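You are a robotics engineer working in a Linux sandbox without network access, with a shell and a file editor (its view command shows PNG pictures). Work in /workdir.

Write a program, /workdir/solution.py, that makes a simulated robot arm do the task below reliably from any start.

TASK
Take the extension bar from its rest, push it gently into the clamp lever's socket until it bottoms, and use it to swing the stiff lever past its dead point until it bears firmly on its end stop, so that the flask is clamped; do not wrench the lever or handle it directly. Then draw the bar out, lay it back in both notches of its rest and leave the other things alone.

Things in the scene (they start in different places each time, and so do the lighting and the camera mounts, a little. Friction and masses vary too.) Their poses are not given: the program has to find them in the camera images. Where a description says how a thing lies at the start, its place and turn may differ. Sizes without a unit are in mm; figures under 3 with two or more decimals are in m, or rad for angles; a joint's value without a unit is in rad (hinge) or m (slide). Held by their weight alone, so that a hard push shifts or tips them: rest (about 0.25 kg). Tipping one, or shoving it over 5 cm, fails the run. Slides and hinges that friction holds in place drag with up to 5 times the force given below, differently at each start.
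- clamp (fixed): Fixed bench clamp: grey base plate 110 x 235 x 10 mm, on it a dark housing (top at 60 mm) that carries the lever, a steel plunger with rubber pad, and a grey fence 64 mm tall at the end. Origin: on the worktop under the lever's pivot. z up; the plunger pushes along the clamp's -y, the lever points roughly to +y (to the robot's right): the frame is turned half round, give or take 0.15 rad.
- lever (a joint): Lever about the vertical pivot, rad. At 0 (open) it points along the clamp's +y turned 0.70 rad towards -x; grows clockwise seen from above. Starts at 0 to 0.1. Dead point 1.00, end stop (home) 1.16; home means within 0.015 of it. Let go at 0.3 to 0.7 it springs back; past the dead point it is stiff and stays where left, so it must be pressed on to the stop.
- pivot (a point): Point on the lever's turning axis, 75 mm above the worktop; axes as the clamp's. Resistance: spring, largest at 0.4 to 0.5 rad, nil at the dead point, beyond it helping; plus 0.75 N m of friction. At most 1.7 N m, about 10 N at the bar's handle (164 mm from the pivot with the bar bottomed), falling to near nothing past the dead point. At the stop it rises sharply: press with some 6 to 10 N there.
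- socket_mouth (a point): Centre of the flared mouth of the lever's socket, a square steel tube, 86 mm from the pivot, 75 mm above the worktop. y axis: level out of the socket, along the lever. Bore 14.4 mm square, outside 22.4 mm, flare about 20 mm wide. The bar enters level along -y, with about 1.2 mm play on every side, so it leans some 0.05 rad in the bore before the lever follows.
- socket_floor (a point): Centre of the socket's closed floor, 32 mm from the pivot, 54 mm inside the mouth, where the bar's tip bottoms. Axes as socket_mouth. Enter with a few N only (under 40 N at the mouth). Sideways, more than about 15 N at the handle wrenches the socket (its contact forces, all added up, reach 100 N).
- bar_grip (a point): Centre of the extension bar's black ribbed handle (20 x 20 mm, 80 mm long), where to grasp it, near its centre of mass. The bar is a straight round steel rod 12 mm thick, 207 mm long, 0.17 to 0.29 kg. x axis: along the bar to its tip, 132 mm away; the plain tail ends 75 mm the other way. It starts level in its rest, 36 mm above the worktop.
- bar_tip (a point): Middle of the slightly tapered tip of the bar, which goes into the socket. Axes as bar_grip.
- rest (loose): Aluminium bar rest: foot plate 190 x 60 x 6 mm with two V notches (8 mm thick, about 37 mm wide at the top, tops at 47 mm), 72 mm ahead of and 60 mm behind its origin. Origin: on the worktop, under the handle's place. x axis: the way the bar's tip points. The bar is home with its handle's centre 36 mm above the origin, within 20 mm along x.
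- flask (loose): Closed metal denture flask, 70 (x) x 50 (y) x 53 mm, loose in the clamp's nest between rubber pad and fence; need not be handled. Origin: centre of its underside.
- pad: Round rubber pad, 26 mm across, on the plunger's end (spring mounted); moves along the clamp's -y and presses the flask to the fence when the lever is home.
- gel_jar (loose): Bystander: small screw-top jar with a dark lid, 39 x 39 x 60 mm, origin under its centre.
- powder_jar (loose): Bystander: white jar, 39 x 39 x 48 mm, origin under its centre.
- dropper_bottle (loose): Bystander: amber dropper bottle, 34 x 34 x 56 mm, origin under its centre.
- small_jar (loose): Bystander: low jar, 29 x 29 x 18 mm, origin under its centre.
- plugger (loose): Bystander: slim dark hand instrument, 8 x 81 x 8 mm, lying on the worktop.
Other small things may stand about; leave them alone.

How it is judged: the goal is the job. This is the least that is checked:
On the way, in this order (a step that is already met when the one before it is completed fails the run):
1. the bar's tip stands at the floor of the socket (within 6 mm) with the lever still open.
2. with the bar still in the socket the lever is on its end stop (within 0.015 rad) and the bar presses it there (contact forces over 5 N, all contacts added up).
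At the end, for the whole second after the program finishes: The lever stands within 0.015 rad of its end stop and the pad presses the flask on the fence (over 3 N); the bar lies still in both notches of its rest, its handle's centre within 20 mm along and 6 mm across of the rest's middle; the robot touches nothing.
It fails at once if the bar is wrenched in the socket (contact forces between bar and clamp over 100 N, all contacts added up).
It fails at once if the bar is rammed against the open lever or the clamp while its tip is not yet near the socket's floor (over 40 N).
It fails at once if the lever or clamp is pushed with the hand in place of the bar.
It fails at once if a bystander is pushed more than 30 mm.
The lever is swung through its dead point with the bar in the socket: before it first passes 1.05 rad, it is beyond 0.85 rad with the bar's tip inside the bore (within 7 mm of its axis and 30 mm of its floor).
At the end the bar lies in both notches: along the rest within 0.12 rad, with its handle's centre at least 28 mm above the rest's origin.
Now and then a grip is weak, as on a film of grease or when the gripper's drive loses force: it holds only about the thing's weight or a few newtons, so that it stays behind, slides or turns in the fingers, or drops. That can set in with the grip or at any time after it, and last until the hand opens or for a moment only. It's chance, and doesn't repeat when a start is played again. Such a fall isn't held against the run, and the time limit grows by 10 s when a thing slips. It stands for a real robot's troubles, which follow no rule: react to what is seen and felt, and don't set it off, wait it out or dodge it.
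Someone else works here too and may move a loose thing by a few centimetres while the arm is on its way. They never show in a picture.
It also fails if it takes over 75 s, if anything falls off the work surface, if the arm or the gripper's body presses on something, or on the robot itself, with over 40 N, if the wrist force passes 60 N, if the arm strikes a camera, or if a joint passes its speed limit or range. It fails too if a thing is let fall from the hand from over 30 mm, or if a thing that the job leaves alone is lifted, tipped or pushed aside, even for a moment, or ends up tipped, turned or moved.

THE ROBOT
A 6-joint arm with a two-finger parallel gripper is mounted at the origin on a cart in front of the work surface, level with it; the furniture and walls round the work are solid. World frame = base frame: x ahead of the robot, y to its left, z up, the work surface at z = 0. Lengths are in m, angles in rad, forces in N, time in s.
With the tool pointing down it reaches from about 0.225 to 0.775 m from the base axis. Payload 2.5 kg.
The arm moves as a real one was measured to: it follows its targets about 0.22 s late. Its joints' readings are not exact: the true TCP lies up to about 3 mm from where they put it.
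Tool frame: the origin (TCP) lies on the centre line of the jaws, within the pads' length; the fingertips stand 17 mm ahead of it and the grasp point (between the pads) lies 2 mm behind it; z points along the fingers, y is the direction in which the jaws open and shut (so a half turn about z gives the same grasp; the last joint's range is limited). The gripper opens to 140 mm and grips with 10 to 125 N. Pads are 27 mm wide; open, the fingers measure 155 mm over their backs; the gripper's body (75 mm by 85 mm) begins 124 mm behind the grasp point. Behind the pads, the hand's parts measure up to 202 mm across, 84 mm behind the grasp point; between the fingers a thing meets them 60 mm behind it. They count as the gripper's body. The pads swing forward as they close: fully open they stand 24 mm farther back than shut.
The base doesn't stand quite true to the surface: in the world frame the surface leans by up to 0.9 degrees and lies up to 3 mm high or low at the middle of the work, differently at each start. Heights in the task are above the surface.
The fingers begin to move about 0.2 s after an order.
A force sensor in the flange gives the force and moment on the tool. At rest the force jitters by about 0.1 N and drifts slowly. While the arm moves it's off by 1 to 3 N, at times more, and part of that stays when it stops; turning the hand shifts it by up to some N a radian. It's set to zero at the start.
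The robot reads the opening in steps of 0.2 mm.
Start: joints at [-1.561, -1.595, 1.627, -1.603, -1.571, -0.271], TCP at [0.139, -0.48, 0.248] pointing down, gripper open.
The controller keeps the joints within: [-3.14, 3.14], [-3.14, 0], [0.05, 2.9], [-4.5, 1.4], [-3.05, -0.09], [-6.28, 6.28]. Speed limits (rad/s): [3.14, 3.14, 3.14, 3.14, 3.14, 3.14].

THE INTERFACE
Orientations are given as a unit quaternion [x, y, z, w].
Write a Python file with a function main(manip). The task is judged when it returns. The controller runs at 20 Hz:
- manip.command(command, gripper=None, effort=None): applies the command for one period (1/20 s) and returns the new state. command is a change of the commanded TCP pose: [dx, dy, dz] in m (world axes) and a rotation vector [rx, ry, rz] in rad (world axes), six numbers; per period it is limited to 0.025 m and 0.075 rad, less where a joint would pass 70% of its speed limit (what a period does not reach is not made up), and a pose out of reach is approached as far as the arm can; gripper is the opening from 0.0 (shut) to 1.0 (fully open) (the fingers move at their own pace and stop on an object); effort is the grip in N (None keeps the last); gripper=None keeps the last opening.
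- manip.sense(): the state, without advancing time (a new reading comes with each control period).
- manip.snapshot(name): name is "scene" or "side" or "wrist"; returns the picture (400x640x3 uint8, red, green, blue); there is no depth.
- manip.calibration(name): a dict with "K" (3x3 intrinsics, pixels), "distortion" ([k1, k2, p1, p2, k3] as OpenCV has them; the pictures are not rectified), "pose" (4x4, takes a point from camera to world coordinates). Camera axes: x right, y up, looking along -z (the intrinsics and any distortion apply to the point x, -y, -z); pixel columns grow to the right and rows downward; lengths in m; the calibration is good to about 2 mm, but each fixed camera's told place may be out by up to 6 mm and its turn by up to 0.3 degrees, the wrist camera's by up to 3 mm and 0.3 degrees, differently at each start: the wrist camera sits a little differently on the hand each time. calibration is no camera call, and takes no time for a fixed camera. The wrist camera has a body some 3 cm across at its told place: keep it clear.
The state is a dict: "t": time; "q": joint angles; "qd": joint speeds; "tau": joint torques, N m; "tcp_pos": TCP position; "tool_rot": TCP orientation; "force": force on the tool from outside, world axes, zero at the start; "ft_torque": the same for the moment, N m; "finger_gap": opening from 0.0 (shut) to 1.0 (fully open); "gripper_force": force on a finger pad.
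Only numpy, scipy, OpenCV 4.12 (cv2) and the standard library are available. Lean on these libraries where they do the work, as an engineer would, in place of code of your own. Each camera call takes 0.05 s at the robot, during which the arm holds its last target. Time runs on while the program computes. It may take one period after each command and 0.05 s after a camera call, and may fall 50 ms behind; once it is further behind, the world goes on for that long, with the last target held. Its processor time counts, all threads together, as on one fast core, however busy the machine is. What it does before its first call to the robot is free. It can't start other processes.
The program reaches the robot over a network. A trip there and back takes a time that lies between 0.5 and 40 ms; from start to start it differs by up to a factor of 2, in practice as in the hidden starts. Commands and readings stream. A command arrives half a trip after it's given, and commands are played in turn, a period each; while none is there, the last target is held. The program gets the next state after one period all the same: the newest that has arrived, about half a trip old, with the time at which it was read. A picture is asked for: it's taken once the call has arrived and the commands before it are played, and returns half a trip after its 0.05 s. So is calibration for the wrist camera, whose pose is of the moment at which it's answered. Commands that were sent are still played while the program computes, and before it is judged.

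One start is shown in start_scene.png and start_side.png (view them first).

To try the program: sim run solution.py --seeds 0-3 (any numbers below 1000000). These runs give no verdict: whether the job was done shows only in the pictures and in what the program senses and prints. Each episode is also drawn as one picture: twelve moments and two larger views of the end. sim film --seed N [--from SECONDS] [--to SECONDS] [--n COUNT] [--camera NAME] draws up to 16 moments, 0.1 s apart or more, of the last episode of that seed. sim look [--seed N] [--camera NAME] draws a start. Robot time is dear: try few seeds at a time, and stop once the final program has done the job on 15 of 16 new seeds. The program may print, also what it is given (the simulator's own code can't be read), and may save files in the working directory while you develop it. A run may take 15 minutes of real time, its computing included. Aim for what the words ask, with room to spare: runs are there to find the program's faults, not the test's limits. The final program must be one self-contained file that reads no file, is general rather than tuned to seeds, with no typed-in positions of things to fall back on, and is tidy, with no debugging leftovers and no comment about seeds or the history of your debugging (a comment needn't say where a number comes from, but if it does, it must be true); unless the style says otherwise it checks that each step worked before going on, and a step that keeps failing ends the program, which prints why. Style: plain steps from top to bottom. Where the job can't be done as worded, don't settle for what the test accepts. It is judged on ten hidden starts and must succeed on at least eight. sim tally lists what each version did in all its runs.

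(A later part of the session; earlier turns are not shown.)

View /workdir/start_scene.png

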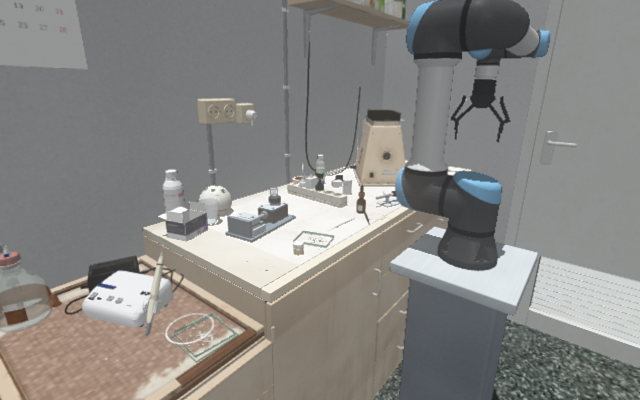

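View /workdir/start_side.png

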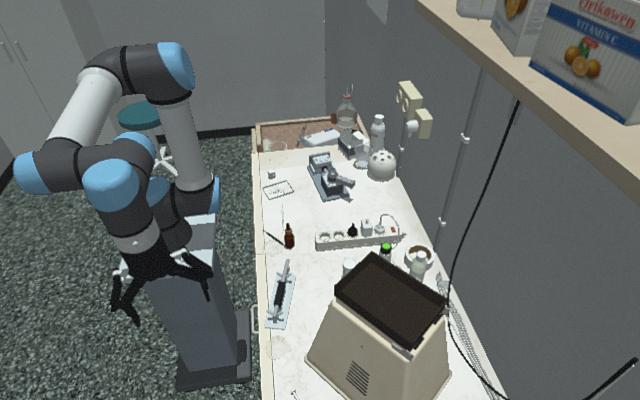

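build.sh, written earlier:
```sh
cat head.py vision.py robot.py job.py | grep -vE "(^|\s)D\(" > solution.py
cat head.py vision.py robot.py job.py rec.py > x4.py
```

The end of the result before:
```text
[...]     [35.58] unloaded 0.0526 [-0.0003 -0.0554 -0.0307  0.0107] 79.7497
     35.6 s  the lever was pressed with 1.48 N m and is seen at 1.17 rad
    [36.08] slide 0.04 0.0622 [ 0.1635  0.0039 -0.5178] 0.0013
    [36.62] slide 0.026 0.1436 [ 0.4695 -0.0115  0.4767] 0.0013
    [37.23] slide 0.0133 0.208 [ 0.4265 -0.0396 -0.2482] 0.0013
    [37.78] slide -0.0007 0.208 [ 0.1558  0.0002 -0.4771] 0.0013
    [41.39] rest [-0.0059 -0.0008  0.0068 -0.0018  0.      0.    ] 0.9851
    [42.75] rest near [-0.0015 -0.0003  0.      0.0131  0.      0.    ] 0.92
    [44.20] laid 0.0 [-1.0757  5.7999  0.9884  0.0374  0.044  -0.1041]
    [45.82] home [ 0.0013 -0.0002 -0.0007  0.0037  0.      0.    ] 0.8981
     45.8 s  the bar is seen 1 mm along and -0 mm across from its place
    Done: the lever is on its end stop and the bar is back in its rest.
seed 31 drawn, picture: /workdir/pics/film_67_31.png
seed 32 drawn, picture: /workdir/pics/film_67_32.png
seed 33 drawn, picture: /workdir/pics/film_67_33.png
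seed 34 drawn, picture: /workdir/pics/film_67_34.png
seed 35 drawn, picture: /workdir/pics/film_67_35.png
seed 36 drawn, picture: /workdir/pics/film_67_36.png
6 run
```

```bash
cd /workdir; sed -n 195,360p job.py
```

```bash
cd /workdir; cat vision.py; cat rec.py build.sh
```

View /workdir/pics/film_67_31.png

```text


def locate_in_hand(view, grip, pitches):
    """The bar's pose in the hand, allowing that it has slid, or turned to one of the pitches."""
    guesses = [view.hand @ turned_in_fingers(grip, pitch - coords(grip)[4], slide)
               for pitch in pitches for slide in np.arange(-0.008, 0.033, 0.004)]
    guesses.sort(key=lambda pose: -support([view], bar_edges, pose, 1.5))
    spread = (0.003, 0.0005, 0.001, 0.003, 0.05, 0)
    pose, score = best(fit([view], bar_edges, guess, spread, (4, 2)) for guess in guesses[:3])
    return inv(view.hand) @ pose, score


def handle_shift(view, bar, depth):
    """How far the bar has slid along its axis from the pose bar, at which its tip is at depth.

    The handle's front end is where the darkest stretch short of the socket gives way to the rod.
    """
    x = np.arange(0.008, TIP - depth - 0.005, 0.25 * MM)
    points = np.array([(along, across * MM, 5.6 * MM) for along in x for across in (-2, 0, 2)])
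    pixels = np.float32(view.project(apply(bar, points))).reshape(-1, 3, 2)
    grey = cv2.remap(view.image, pixels, None, cv2.INTER_LINEAR, borderMode=cv2.BORDER_REPLICATE).mean((1, 2))
    darkness = uniform_filter1d((grey - grey.min() + 12) ** -0.5, 8)
    return x[5 + np.argmax(darkness[:-10] - darkness[10:])] - HANDLE_FRONT


def shows(view, model, pose):
    """Whether the picture has this small part where pose puts it (or cannot tell)."""
    offsets = view.match(model, pose, 2.5)[2]
    return len(offsets) == 0 or np.mean(np.isfinite(offsets)) > 0.5


def feel_grip(arm):
    """Raise Slip if the fingers are felt to give way."""
    if arm.gap < EMPTY_GAP:
        raise Slip("the bar is gone from the fingers")
    if arm.firm and arm.state["gripper_force"] < 0.4 * GRIP_FORCE:
        raise Slip(f"the grip fell to {arm.state['gripper_force']:.0f} N")


def seems_turned(view, grip):
    """Whether the tip is missing from its place and a turned bar fits the picture better."""
    if shows(view, tip_edge, view.hand @ grip):
        return False
    turned, score = locate_in_hand(view, grip, np.arange(-0.12, 0.31, 0.06))
    D('tip off', coords(turned), score, support([view], bar_edges, view.hand @ grip))
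    shift = np.linalg.norm(apply(turned, [TIP, 0, 0]) - apply(grip, [TIP, 0, 0]))
    return shift > 4 * MM and score > support([view], bar_edges, view.hand @ grip) + 0.03


def check_grip(arm, in_socket=False):
    """Raise Slip if the bar is seen to have moved in the hand."""
    if not arm.firm:
        return
    view = arm.look()
    if abs(handle_shift(view, view.hand @ arm.grip, SOCKET_DEPTH)) > 2 * MM:
        raise Slip("the bar slid in the fingers")
    if not in_socket and seems_turned(view, arm.grip):
        # Shadows can mimic the tip, so have a second look against another background.
        back = arm.target
        arm.move(frame(z=0.015) @ back, 0.1)
        if seems_turned(arm.look(), arm.grip):
            raise Slip("the bar turned in the fingers")
        arm.move(back, 0.05)


def carry(arm, goal, speed=0.3, settle=True):
    """Move the hand with the bar in it, minding the grip."""
    for count, pose in enumerate(arm.path(goal, speed), 1):
        arm.step(pose)
        feel_grip(arm)
        if count % 14 == 0:
            check_grip(arm)
    if settle:
        arm.settle()
        check_grip(arm)


def lift(arm, height):
    """Carry the bar straight up to height, after a first short rise to see that it comes along."""
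    if arm.taken_at is not None:
        carry(arm, frame(z=0.02) @ arm.target, 0.1)
    if arm.target[2, 3] < height - 0.01:
        carry(arm, frame(z=height - arm.target[2, 3]) @ arm.target, 0.2, settle=False)
    arm.taken_at = None


def close_on(arm, bar):
    """Close the fingers and note where the bar then lies in the hand."""
    arm.close()
    view = arm.look()
    bar, score = fit([view], bar_edges, bar, (0.003, 0.003, 0, 0.01, 0, 0))
    arm.grip, arm.firm, arm.taken_at = inv(view.hand) @ bar, True, arm.target
    D('grip', coords(arm.grip), score, arm.gap, arm.state['gripper_force'])
    feel_grip(arm)
    if not 12 * MM < arm.gap < 26 * MM:
        raise Slip("the fingers missed the handle")


def reach_for_bar(arm, bar):
    """Measure the bar from two places and bring the open fingers round its handle. Returns its pose."""
    for _ in range(5):
        views = []
        for aside in (0.07, 0.0):
            arm.move(raised(bar, max(bar[2, 3], 0.05) + 0.06) @ frame(0, aside))
            views.append(arm.look())
        flat = fit(views, bar_edges, level(bar), (0.005, 0.005, 0.02, 0.05, 0, 0), (8, 5, 3, 2))
        seen, score = best([(flat[0], flat[1] + 0.15)] + [
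            fit(views, bar_edges, flat[0] @ frame(pitch=pitch), (0.005, 0.005, 0.02, 0.05, 0.1, 0), (8, 5, 3, 2))
            for pitch in (-0.45, -0.3, -0.15, 0.15, 0.3, 0.45) if flat[1] < 0.8])
        D('bar', coords(seen), score, flat[1])
        if support(views, bar_edges, seen) < 0.65 or not shows(views[1], handle_front_edge, seen):
            yaws = heading(bar) + np.arange(-0.7, 0.7, 0.04)
            seen, score = best(find(view, bar_edges, bar[:3, 3], 0.08, yaws) for view in views)
            D('bar again', coords(seen), score)
            bar = seen if score > 0.6 else find_fallen_bar(arm, bar)
            continue
        bar = seen
        on_worktop = bar[2, 3] < 0.022
        grasp = bar @ frame(*PAD) @ frame(z=3 * MM * on_worktop)
        arm.move(grasp @ frame(z=0.034), 0.15)
        seen, score = fit([arm.look()], bar_edges, bar, (0.003, 0.003, 0, 0.02, 0, 0))
        D('bar near', coords(inv(bar) @ seen), score)
        if score < 0.55 or np.linalg.norm(seen[:3, 3] - bar[:3, 3]) > 2.5 * MM:
            continue
        if arm.feel_down(grasp, 0.05, 6.0, 0.4):
            return bar
        D('touched', arm.target[2, 3] - grasp[2, 3])
        if arm.target[2, 3] - grasp[2, 3] < 5 * MM:
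            arm.move(frame(z=3 * MM) @ arm.target, 0.05)
            return bar
        arm.move(frame(z=0.05) @ arm.target, 0.15, settle=False)
    raise Failure("the hand cannot get at the bar's handle")


def lay_down(arm, rest):
    """Lower the bar into the rest's notches and let go. Returns the rest's pose."""
    for attempt in range(3):
        before, rest = rest, find_rest(arm, rest)
        if not arm.firm:
            arm.grip, score = locate_in_hand(arm.look(), arm.grip, ANY_HANG)
            D('in hand', coords(arm.grip), score)
        # A bar that hangs in the fingers is rolled level over the notch below it, lightly gripped.
        hang = coords(arm.grip)[4]
        grip = turned_in_fingers(arm.grip, -hang)
        span = (FRONT_NOTCH if hang > 0 else REAR_NOTCH) + grip[0, 3]
        path = []
        for angle in np.linspace(hang, 0, int(abs(hang) / 0.25) + 2):
            reach = max(span, TIP + grip[0, 3] - 0.022 / np.sin(angle)) if angle > 0 else span
            path.append(frame(span - reach * np.cos(angle), 0, reach * np.sin(angle)) @ inv(grip))
        carry(arm, rest @ HOME @ frame(z=0.025) @ path[0], 0.15)
        seen, score = fit([look_past_bar(arm)], rest_edges, rest, (0.003, 0.003, 0, 0.02, 0, 0))
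        D('rest near', coords(inv(rest) @ seen), score)
        if score > 0.45 and np.linalg.norm(seen[:3, 3] - rest[:3, 3]) < 4 * MM:
            rest = seen
            break
        if attempt and np.linalg.norm(before[:3, 3] - rest[:3, 3]) < 3 * MM:
            break   # hard to see from close by, but twice seen in this place from above
    else:
        raise Failure("the rest is not where it was just seen")
    if abs(hang) > 0.04:
        arm.wait(0.3, LIGHT_GAP)
    else:
        path = path[-1:]
    for pose in path:
        if not arm.feel_down(rest @ HOME @ pose, 0.025, 6.5, 0.9):
            break
```

```text
import itertools

import cv2
import numpy as np
from scipy.ndimage import uniform_filter1d
from scipy.optimize import least_squares
from scipy.spatial.transform import Rotation

MM = 0.001


# ---------------------------------------------------------------- frames

def frame(x=0.0, y=0.0, z=0.0, yaw=0.0, pitch=0.0, roll=0.0):
    """4x4 pose. A positive pitch dips the x axis."""
    pose = np.eye(4)
    pose[:3, :3] = Rotation.from_euler("ZYX", [yaw, pitch, roll]).as_matrix()
    pose[:3, 3] = x, y, z
    return pose


def coords(pose):
    """The inverse of frame(): x, y, z, yaw, pitch, roll."""
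    return np.r_[pose[:3, 3], Rotation.from_matrix(pose[:3, :3]).as_euler("ZYX")]


def apply(pose, points):
    return np.asarray(points) @ pose[:3, :3].T + pose[:3, 3]


def heading(pose):
    return np.arctan2(pose[1, 0], pose[0, 0])


def wrap(angle):
    return (angle + np.pi) % (2 * np.pi) - np.pi


inv = np.linalg.inv


# ---------------------------------------------------------------- edge models
# A model maps the camera's place in the thing's own frame to rows of edge samples:
# point (3), direction (3), and the side that is brighter (+1 left, -1 right, 0 either).

def line(start, end, brighter=0, spacing=3.0):
    """Edge samples along a segment given in mm."""
    start, end = np.array(start, float), np.array(end, float)
    length = np.linalg.norm(end - start)
    count = max(1, round(length / spacing))
    points = start + np.outer((np.arange(count) + 0.5) / count, end - start)
    return np.c_[points * MM, np.tile((end - start) / length, (count, 1)), np.full(count, brighter)]


def arc(radius, z, first, last, brighter, count):
    """Edge samples anticlockwise along a level arc about the origin, in mm."""
    a = np.linspace(first, last, count, endpoint=False)
    c, s, zero = np.cos(a), np.sin(a), np.zeros(count)
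    return np.c_[radius * MM * c, radius * MM * s, zero + z * MM, -s, c, zero, zero + brighter]


def housing_edges(eye):
    """The clamp's light cover inside its dark rim, and the light pin in the dark hub."""
    return np.vstack([
        line((28.8, -47, 56.4), (28.8, 27, 56.4), 1), line((-28.8, -5, 56.4), (-28.8, -47, 56.4), 1),
        line((-26, -49.8, 56.4), (26, -49.8, 56.4), 1), line((26, 29.8, 56.4), (8, 29.8, 56.4), 1),
        arc(7.65, 89.4, 0, 2 * np.pi, 1, 20)])


def lever_edges(eye):
    """Pin, hub and the top of the socket tube. Origin under the pivot, x out along the lever."""
    parts = [arc(7.65, 89.4, 0, 2 * np.pi, 1, 24), line((19.7, 9, 85.6), (19.7, -9, 85.6), 1, 2),
             line((90.3, -11, 88.6), (90.3, 11, 88.6), 0, 2),
             line((22, 11, 86.2), (76, 11, 86.2), 0, 2), line((22, -11, 86.2), (76, -11, 86.2), 0, 2)]
    rim = arc(20.9, 82.2, 0.8, 2 * np.pi - 0.7, -1, 36)
    # Where the hub's dark side shows, its top rim has no contrast.
    return np.vstack(parts + [rim[np.sum((eye[:2] - rim[:, :2]) * rim[:, :2], axis=1) < 0]])


def rest_edges(eye):
    """The foot plate's outline and the arms of the two notches."""
    parts = [line((-86, -30, 5), (98, -30, 5), 0, 5), line((-86, 30, 5), (98, 30, 5), 0, 5),
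             line((101, -28, 5), (101, 28, 5)), line((-89, -28, 5), (-89, 28, 5))]
    for x, side, face in itertools.product((72, -60), (-1, 1), (-4, 4)):
        parts.append(line((x + face, 7 * side, 34.5), (x + face, 19 * side, 46.5), 0, 3.5))
    return np.vstack(parts)


def strip_edges(eye):
    """The power strip's black plug, adaptor, grey plug and switch. Origin under the adaptor."""
    def box(x0, x1, y, z, brighter):
        corners = [(x0, -y, z), (x1, -y, z), (x1, y, z), (x0, y, z), (x0, -y, z)]
        return [line(a, b, brighter, 4) for a, b in itertools.pairwise(corners)]

    plugs = [arc(17.8, 46, 0, 2 * np.pi, -1, 30), arc(17.8, 48, 0, 2 * np.pi, 0, 20)]
    plugs[0][:, 0] -= 45.5 * MM
    plugs[1][:, 0] += 46 * MM
    return np.vstack(plugs + box(-14.8, 14.8, 22.3, 85, 0) + box(86, 99.5, 12, 45, -1))


def outline(eye, start, end, brighter=0, spacing=3.0):
    """Edge samples between two points of the bar, each given as (x, to the eye's left, towards it)."""
    _, y, z = eye / np.hypot(*eye[1:])
    axes = np.array([[1, 0, 0], [0, z, -y], [0, y, z]])
    return line(start @ axes, end @ axes, brighter, spacing)


def handle_end(eye, end):
    """Where the black handle gives way to the rod: on the rod, or at the handle's top edge."""
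    up = 5.6 if end * eye[0] > 40 * MM else 9.2
    return outline(eye, (40 * end, 3.5, up), (40 * end, -3.5, up), end, 0.9)


def handle_front_edge(eye):
    return handle_end(eye, 1)


def tip_edge(eye):
    up = 4 if eye[0] < 132 * MM else -4
    return outline(eye, (132, 2.5, up), (132, -2.5, up), 0, 0.9)


def handle_edges(eye):
    half = 3.2 + 7 * np.abs(eye[1:]).sum() / np.hypot(*eye[1:])
    return np.vstack([outline(eye, (-36, side * half, 0), (36, side * half, 0), side) for side in (1, -1)]
                     + [handle_end(eye, 1), handle_end(eye, -1)])


def bar_edges(eye):
    rod = [outline(eye, (first, y, 0), (last, y, 0), 0, 4)
           for first, last in ((44, 127), (-73, -45)) for y in (6, -6)]
    return np.vstack(rod + [handle_edges(eye), tip_edge(eye)])


# ---------------------------------------------------------------- pictures

class View:
    """A calibrated picture, with the parts hidden by the hand blanked out."""

    def __init__(self, image, calibration):
        self.image = cv2.GaussianBlur(np.float32(image), (0, 0), 0.6)
        self.K = np.array(calibration["K"], float)
        self.distortion = np.array(calibration["distortion"], float)
        pose = np.array(calibration["pose"])
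        self.eye = pose[:3, 3]
        self.from_world = np.diag([1.0, -1, -1, 1]) @ inv(pose)
        self.clear = np.zeros(image.shape[:2], np.uint8)
        self.clear[2:-2, 2:-2] = 1

    def project(self, points):
        local = apply(self.from_world, points)
        local[:, 2] = np.maximum(local[:, 2], 0.6 * np.linalg.norm(local[:, :2], axis=1))
        return cv2.projectPoints(local, np.zeros(3), np.zeros(3), self.K, self.distortion)[0][:, 0]

    def hide(self, pose, *extents):
        """Blank out a box, given by its x, y and z ranges in mm in the frame of pose."""
        corners = self.project(apply(pose, MM * np.array(list(itertools.product(*extents)))))
        cv2.fillConvexPoly(self.clear, cv2.convexHull(corners.round().astype(np.int32)), 0)

    def plan(self, corner, z, size, pitch):
        """The picture redrawn on a level grid at height z (columns x, rows y), and its clear part."""
        grid = np.array([[pitch, 0, corner[0]], [0, pitch, corner[1]], [0, 0, z], [0, 0, 1]])
        maps = cv2.initUndistortRectifyMap(self.K, self.distortion, inv(self.from_world[:3] @ grid),
                                           np.eye(3), (size, size), cv2.CV_32FC1)
        return (cv2.remap(self.image, *maps, cv2.INTER_LINEAR, borderMode=cv2.BORDER_REPLICATE),
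                cv2.remap(self.clear, *maps, cv2.INTER_NEAREST))

    def match(self, model, pose, reach):
        """Look up to reach pixels across each model edge for the picture's edge.

        Returns the clear samples, their image normals, and the offset and pixel of each one's
        edge (NaN where there is none).
        """
        edges = model(apply(inv(pose), self.eye))
        pixels = self.project(apply(pose, edges[:, :3]))
        along = self.project(apply(pose, edges[:, :3] + MM * edges[:, 3:6])) - pixels
        along /= np.linalg.norm(along, axis=1, keepdims=True) + 1e-9
        normals = np.c_[along[:, 1], -along[:, 0]]
        steps = np.arange(-reach - 1.5, reach + 1.6, 0.5)
        track = (pixels[:, None] + steps[:, None] * normals[:, None]).astype(np.float32)
        clear = cv2.remap(self.clear, track, None, cv2.INTER_NEAREST)[:, len(steps) // 2] > 0
        profile = sum(cv2.remap(self.image, track + np.float32(k * along[:, None]), None,
                                cv2.INTER_LINEAR, borderMode=cv2.BORDER_REPLICATE)
                      for k in (-1, 0, 1)) / 3
        slope = profile[:, 4:] - profile[:, :-4]
        strength = np.where(edges[:, 6:] == 0, np.sqrt((slope ** 2).mean(2)),
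                            edges[:, 6:] * slope.mean(2))
        before, peak, after = strength[:, :-2], strength[:, 1:-1], strength[:, 2:]
        offsets = steps[3:-3] + 0.25 * (before - after) / np.minimum(before - 2 * peak + after, -1e-6)
        merit = np.sqrt(np.clip(peak, 0, 60)) * np.exp(-0.5 * (steps[3:-3] / reach) ** 2)
        merit *= (peak >= before) & (peak >= after) & (peak > 3.3)
        best = merit.argmax(1)
        offset = np.where(merit.max(1) > 0, offsets[np.arange(len(best)), best], np.nan)
        return (edges[clear, :3], normals[clear], offset[clear],
                (pixels + offset[:, None] * normals)[clear])


def support(views, model, pose, tolerance=1.2):
    """The share of the model's edges that the pictures bear out; a barely seen model scores low."""
    offsets = np.concatenate([view.match(model, pose, 2)[2] for view in views])
    return np.sum(np.abs(offsets) < tolerance) / max(len(offsets), 50 * len(views))


def fit(views, model, guess, spread, reaches=(5, 3, 2)):
    """Pull a pose onto the pictures' edges. Returns the pose and its support.

    spread says how far off the guess may be in its own x, y, z, yaw, pitch and roll (0: exact).
    """
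    spread = np.array(spread, float)
    free = spread > 0
    shift = np.zeros(free.sum())

    def posed(values):
        change = np.zeros(6)
        change[free] = values * spread[free]
        return guess @ frame(*change)

    def misfit(values, matches):
        pose = posed(values)
        return np.concatenate([0.5 * values] + [
            np.sum((view.project(apply(pose, points)) - pixels) * normals, axis=1)
            for view, points, normals, pixels in matches])

    for reach in reaches:
        matches = []
        for view in views:
            points, normals, offsets, pixels = view.match(model, posed(shift), reach)
            found = np.isfinite(offsets)
            if found.any():
                matches.append((view, points[found], normals[found], pixels[found]))
        shift = least_squares(misfit, shift, args=(matches,), loss="cauchy", f_scale=0.25 * reach,
                              x_scale="jac", max_nfev=6).x
    return posed(shift), support(views, model, posed(shift))


def search(view, model, centre, radius, yaws, count=4):
    """Slide and turn a level model over a square about centre. Returns the likeliest poses."""
    pitch, bins = 1.5 * MM, 16
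    edges = model(np.array([0.0, 0.0, 0.4]))
    margin = int(np.linalg.norm(edges[:, :2], axis=1).max() / pitch) + 2
    span = 2 * int(radius / pitch) + 1
    corner = np.asarray(centre[:2]) - (span // 2 + margin) * pitch
    levels = np.round(edges[:, 2] / 0.006) * 0.006
    if np.ptp(levels) < 0.02:
        levels[:] = np.median(levels)
    response = {}
    for level in set(levels):
        image, clear = view.plan(corner, centre[2] + level, span + 2 * margin, pitch)
        grey = np.log(image.mean(2) + 25)
        gx, gy = cv2.Sobel(grey, cv2.CV_32F, 1, 0) / 8, cv2.Sobel(grey, cv2.CV_32F, 0, 1) / 8
        size, angle = cv2.cartToPolar(gx, gy)
        size = clear * size / (size + 0.015)
        for k in range(bins):
            aligned = np.maximum(np.cos(angle - np.float32(2 * np.pi * k / bins)), 0) ** 6
            response[level, k, True] = cv2.dilate(size * aligned, np.ones((3, 3), np.uint8))
        for k in range(bins):
            response[level, k, False] = np.maximum(response[level, k, True],
                                                   response[level, (k + bins // 2) % bins, True])
    found = []
    for yaw in yaws:
        cells = np.round(apply(frame(yaw=yaw), edges[:, :3])[:, :2] / pitch).astype(int) + margin
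        normal = yaw + np.arctan2(edges[:, 4], edges[:, 3]) + np.where(edges[:, 6] < 0, -1, 1) * np.pi / 2
        votes = np.zeros((span, span), np.float32)
        for (u, v), level, k, signed in zip(cells, levels, np.round(normal * bins / (2 * np.pi)) % bins,
                                            edges[:, 6] != 0):
            votes += response[level, k, signed][v:v + span, u:u + span]
        _, score, _, cell = cv2.minMaxLoc(cv2.blur(votes, (3, 3)))
        found.append((score, frame(*(corner + (np.array(cell) + margin) * pitch), centre[2], yaw)))
    poses = []
    for _, pose in sorted(found, key=lambda item: -item[0]):
        if all(np.abs(apply(pose, edges[:, :3]) - apply(other, edges[:, :3])).max() > 0.012
               for other in poses):
            poses.append(pose)
        if len(poses) == count:
            break
    return poses


def best(fits):
    return max(fits, key=lambda pose_and_support: pose_and_support[1])


def find(view, model, centre, radius, yaws):
    """The best supported pose of a level thing near centre, and its support."""
    return best(fit([view], model, pose, (0.005, 0.005, 0.003, 0.05, 0, 0))
                for pose in search(view, model, centre, radius, yaws))

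# ---- development recorder
import pickle as _pk, os as _os, traceback as _tb
np.set_printoptions(precision=4,suppress=True,linewidth=170)
_main=main
class _Rec:
    def __init__(s,m): s.m=m; s.log=[]; s.shots=[]; s.marks=[]
    def sense(s): return s.m.sense()
    def command(s,c,gripper=None,effort=None):
        st=s.m.command(c,gripper,effort); s.log.append((np.array(c),st)); return st
    def snapshot(s,n): im=s.m.snapshot(n); s.shots.append(dict(name=n,im=im,st=s.m.sense())); return im
    def calibration(s,n):
        c=s.m.calibration(n); s.cal=(c,s.m.sense()); return c
def D(*a):
    print(f"[{_R.sense()['t']:.2f}]",*[round(float(x),4) if isinstance(x,(float,np.floating)) else x for x in a]); _R.marks.append((_R.sense()['t'],[str(x) if isinstance(x,Exception) else x for x in a]))
def main(m):
    global _R
    _R=_Rec(m); tag=int(abs(m.calibration('side')['pose'][0,3])*1e6)%100000
    print('TAG',tag)
    try: _main(_R)
    except Exception: print(_tb.format_exc())
    _pk.dump(dict(log=_R.log,shots=_R.shots,marks=_R.marks,cal=_R.cal),open(f'd/r_{tag}.pkl','wb'))
cat head.py vision.py robot.py job.py | grep -vE "(^|\s)D\(" > solution.py
cat head.py vision.py robot.py job.py rec.py > x4.py
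```

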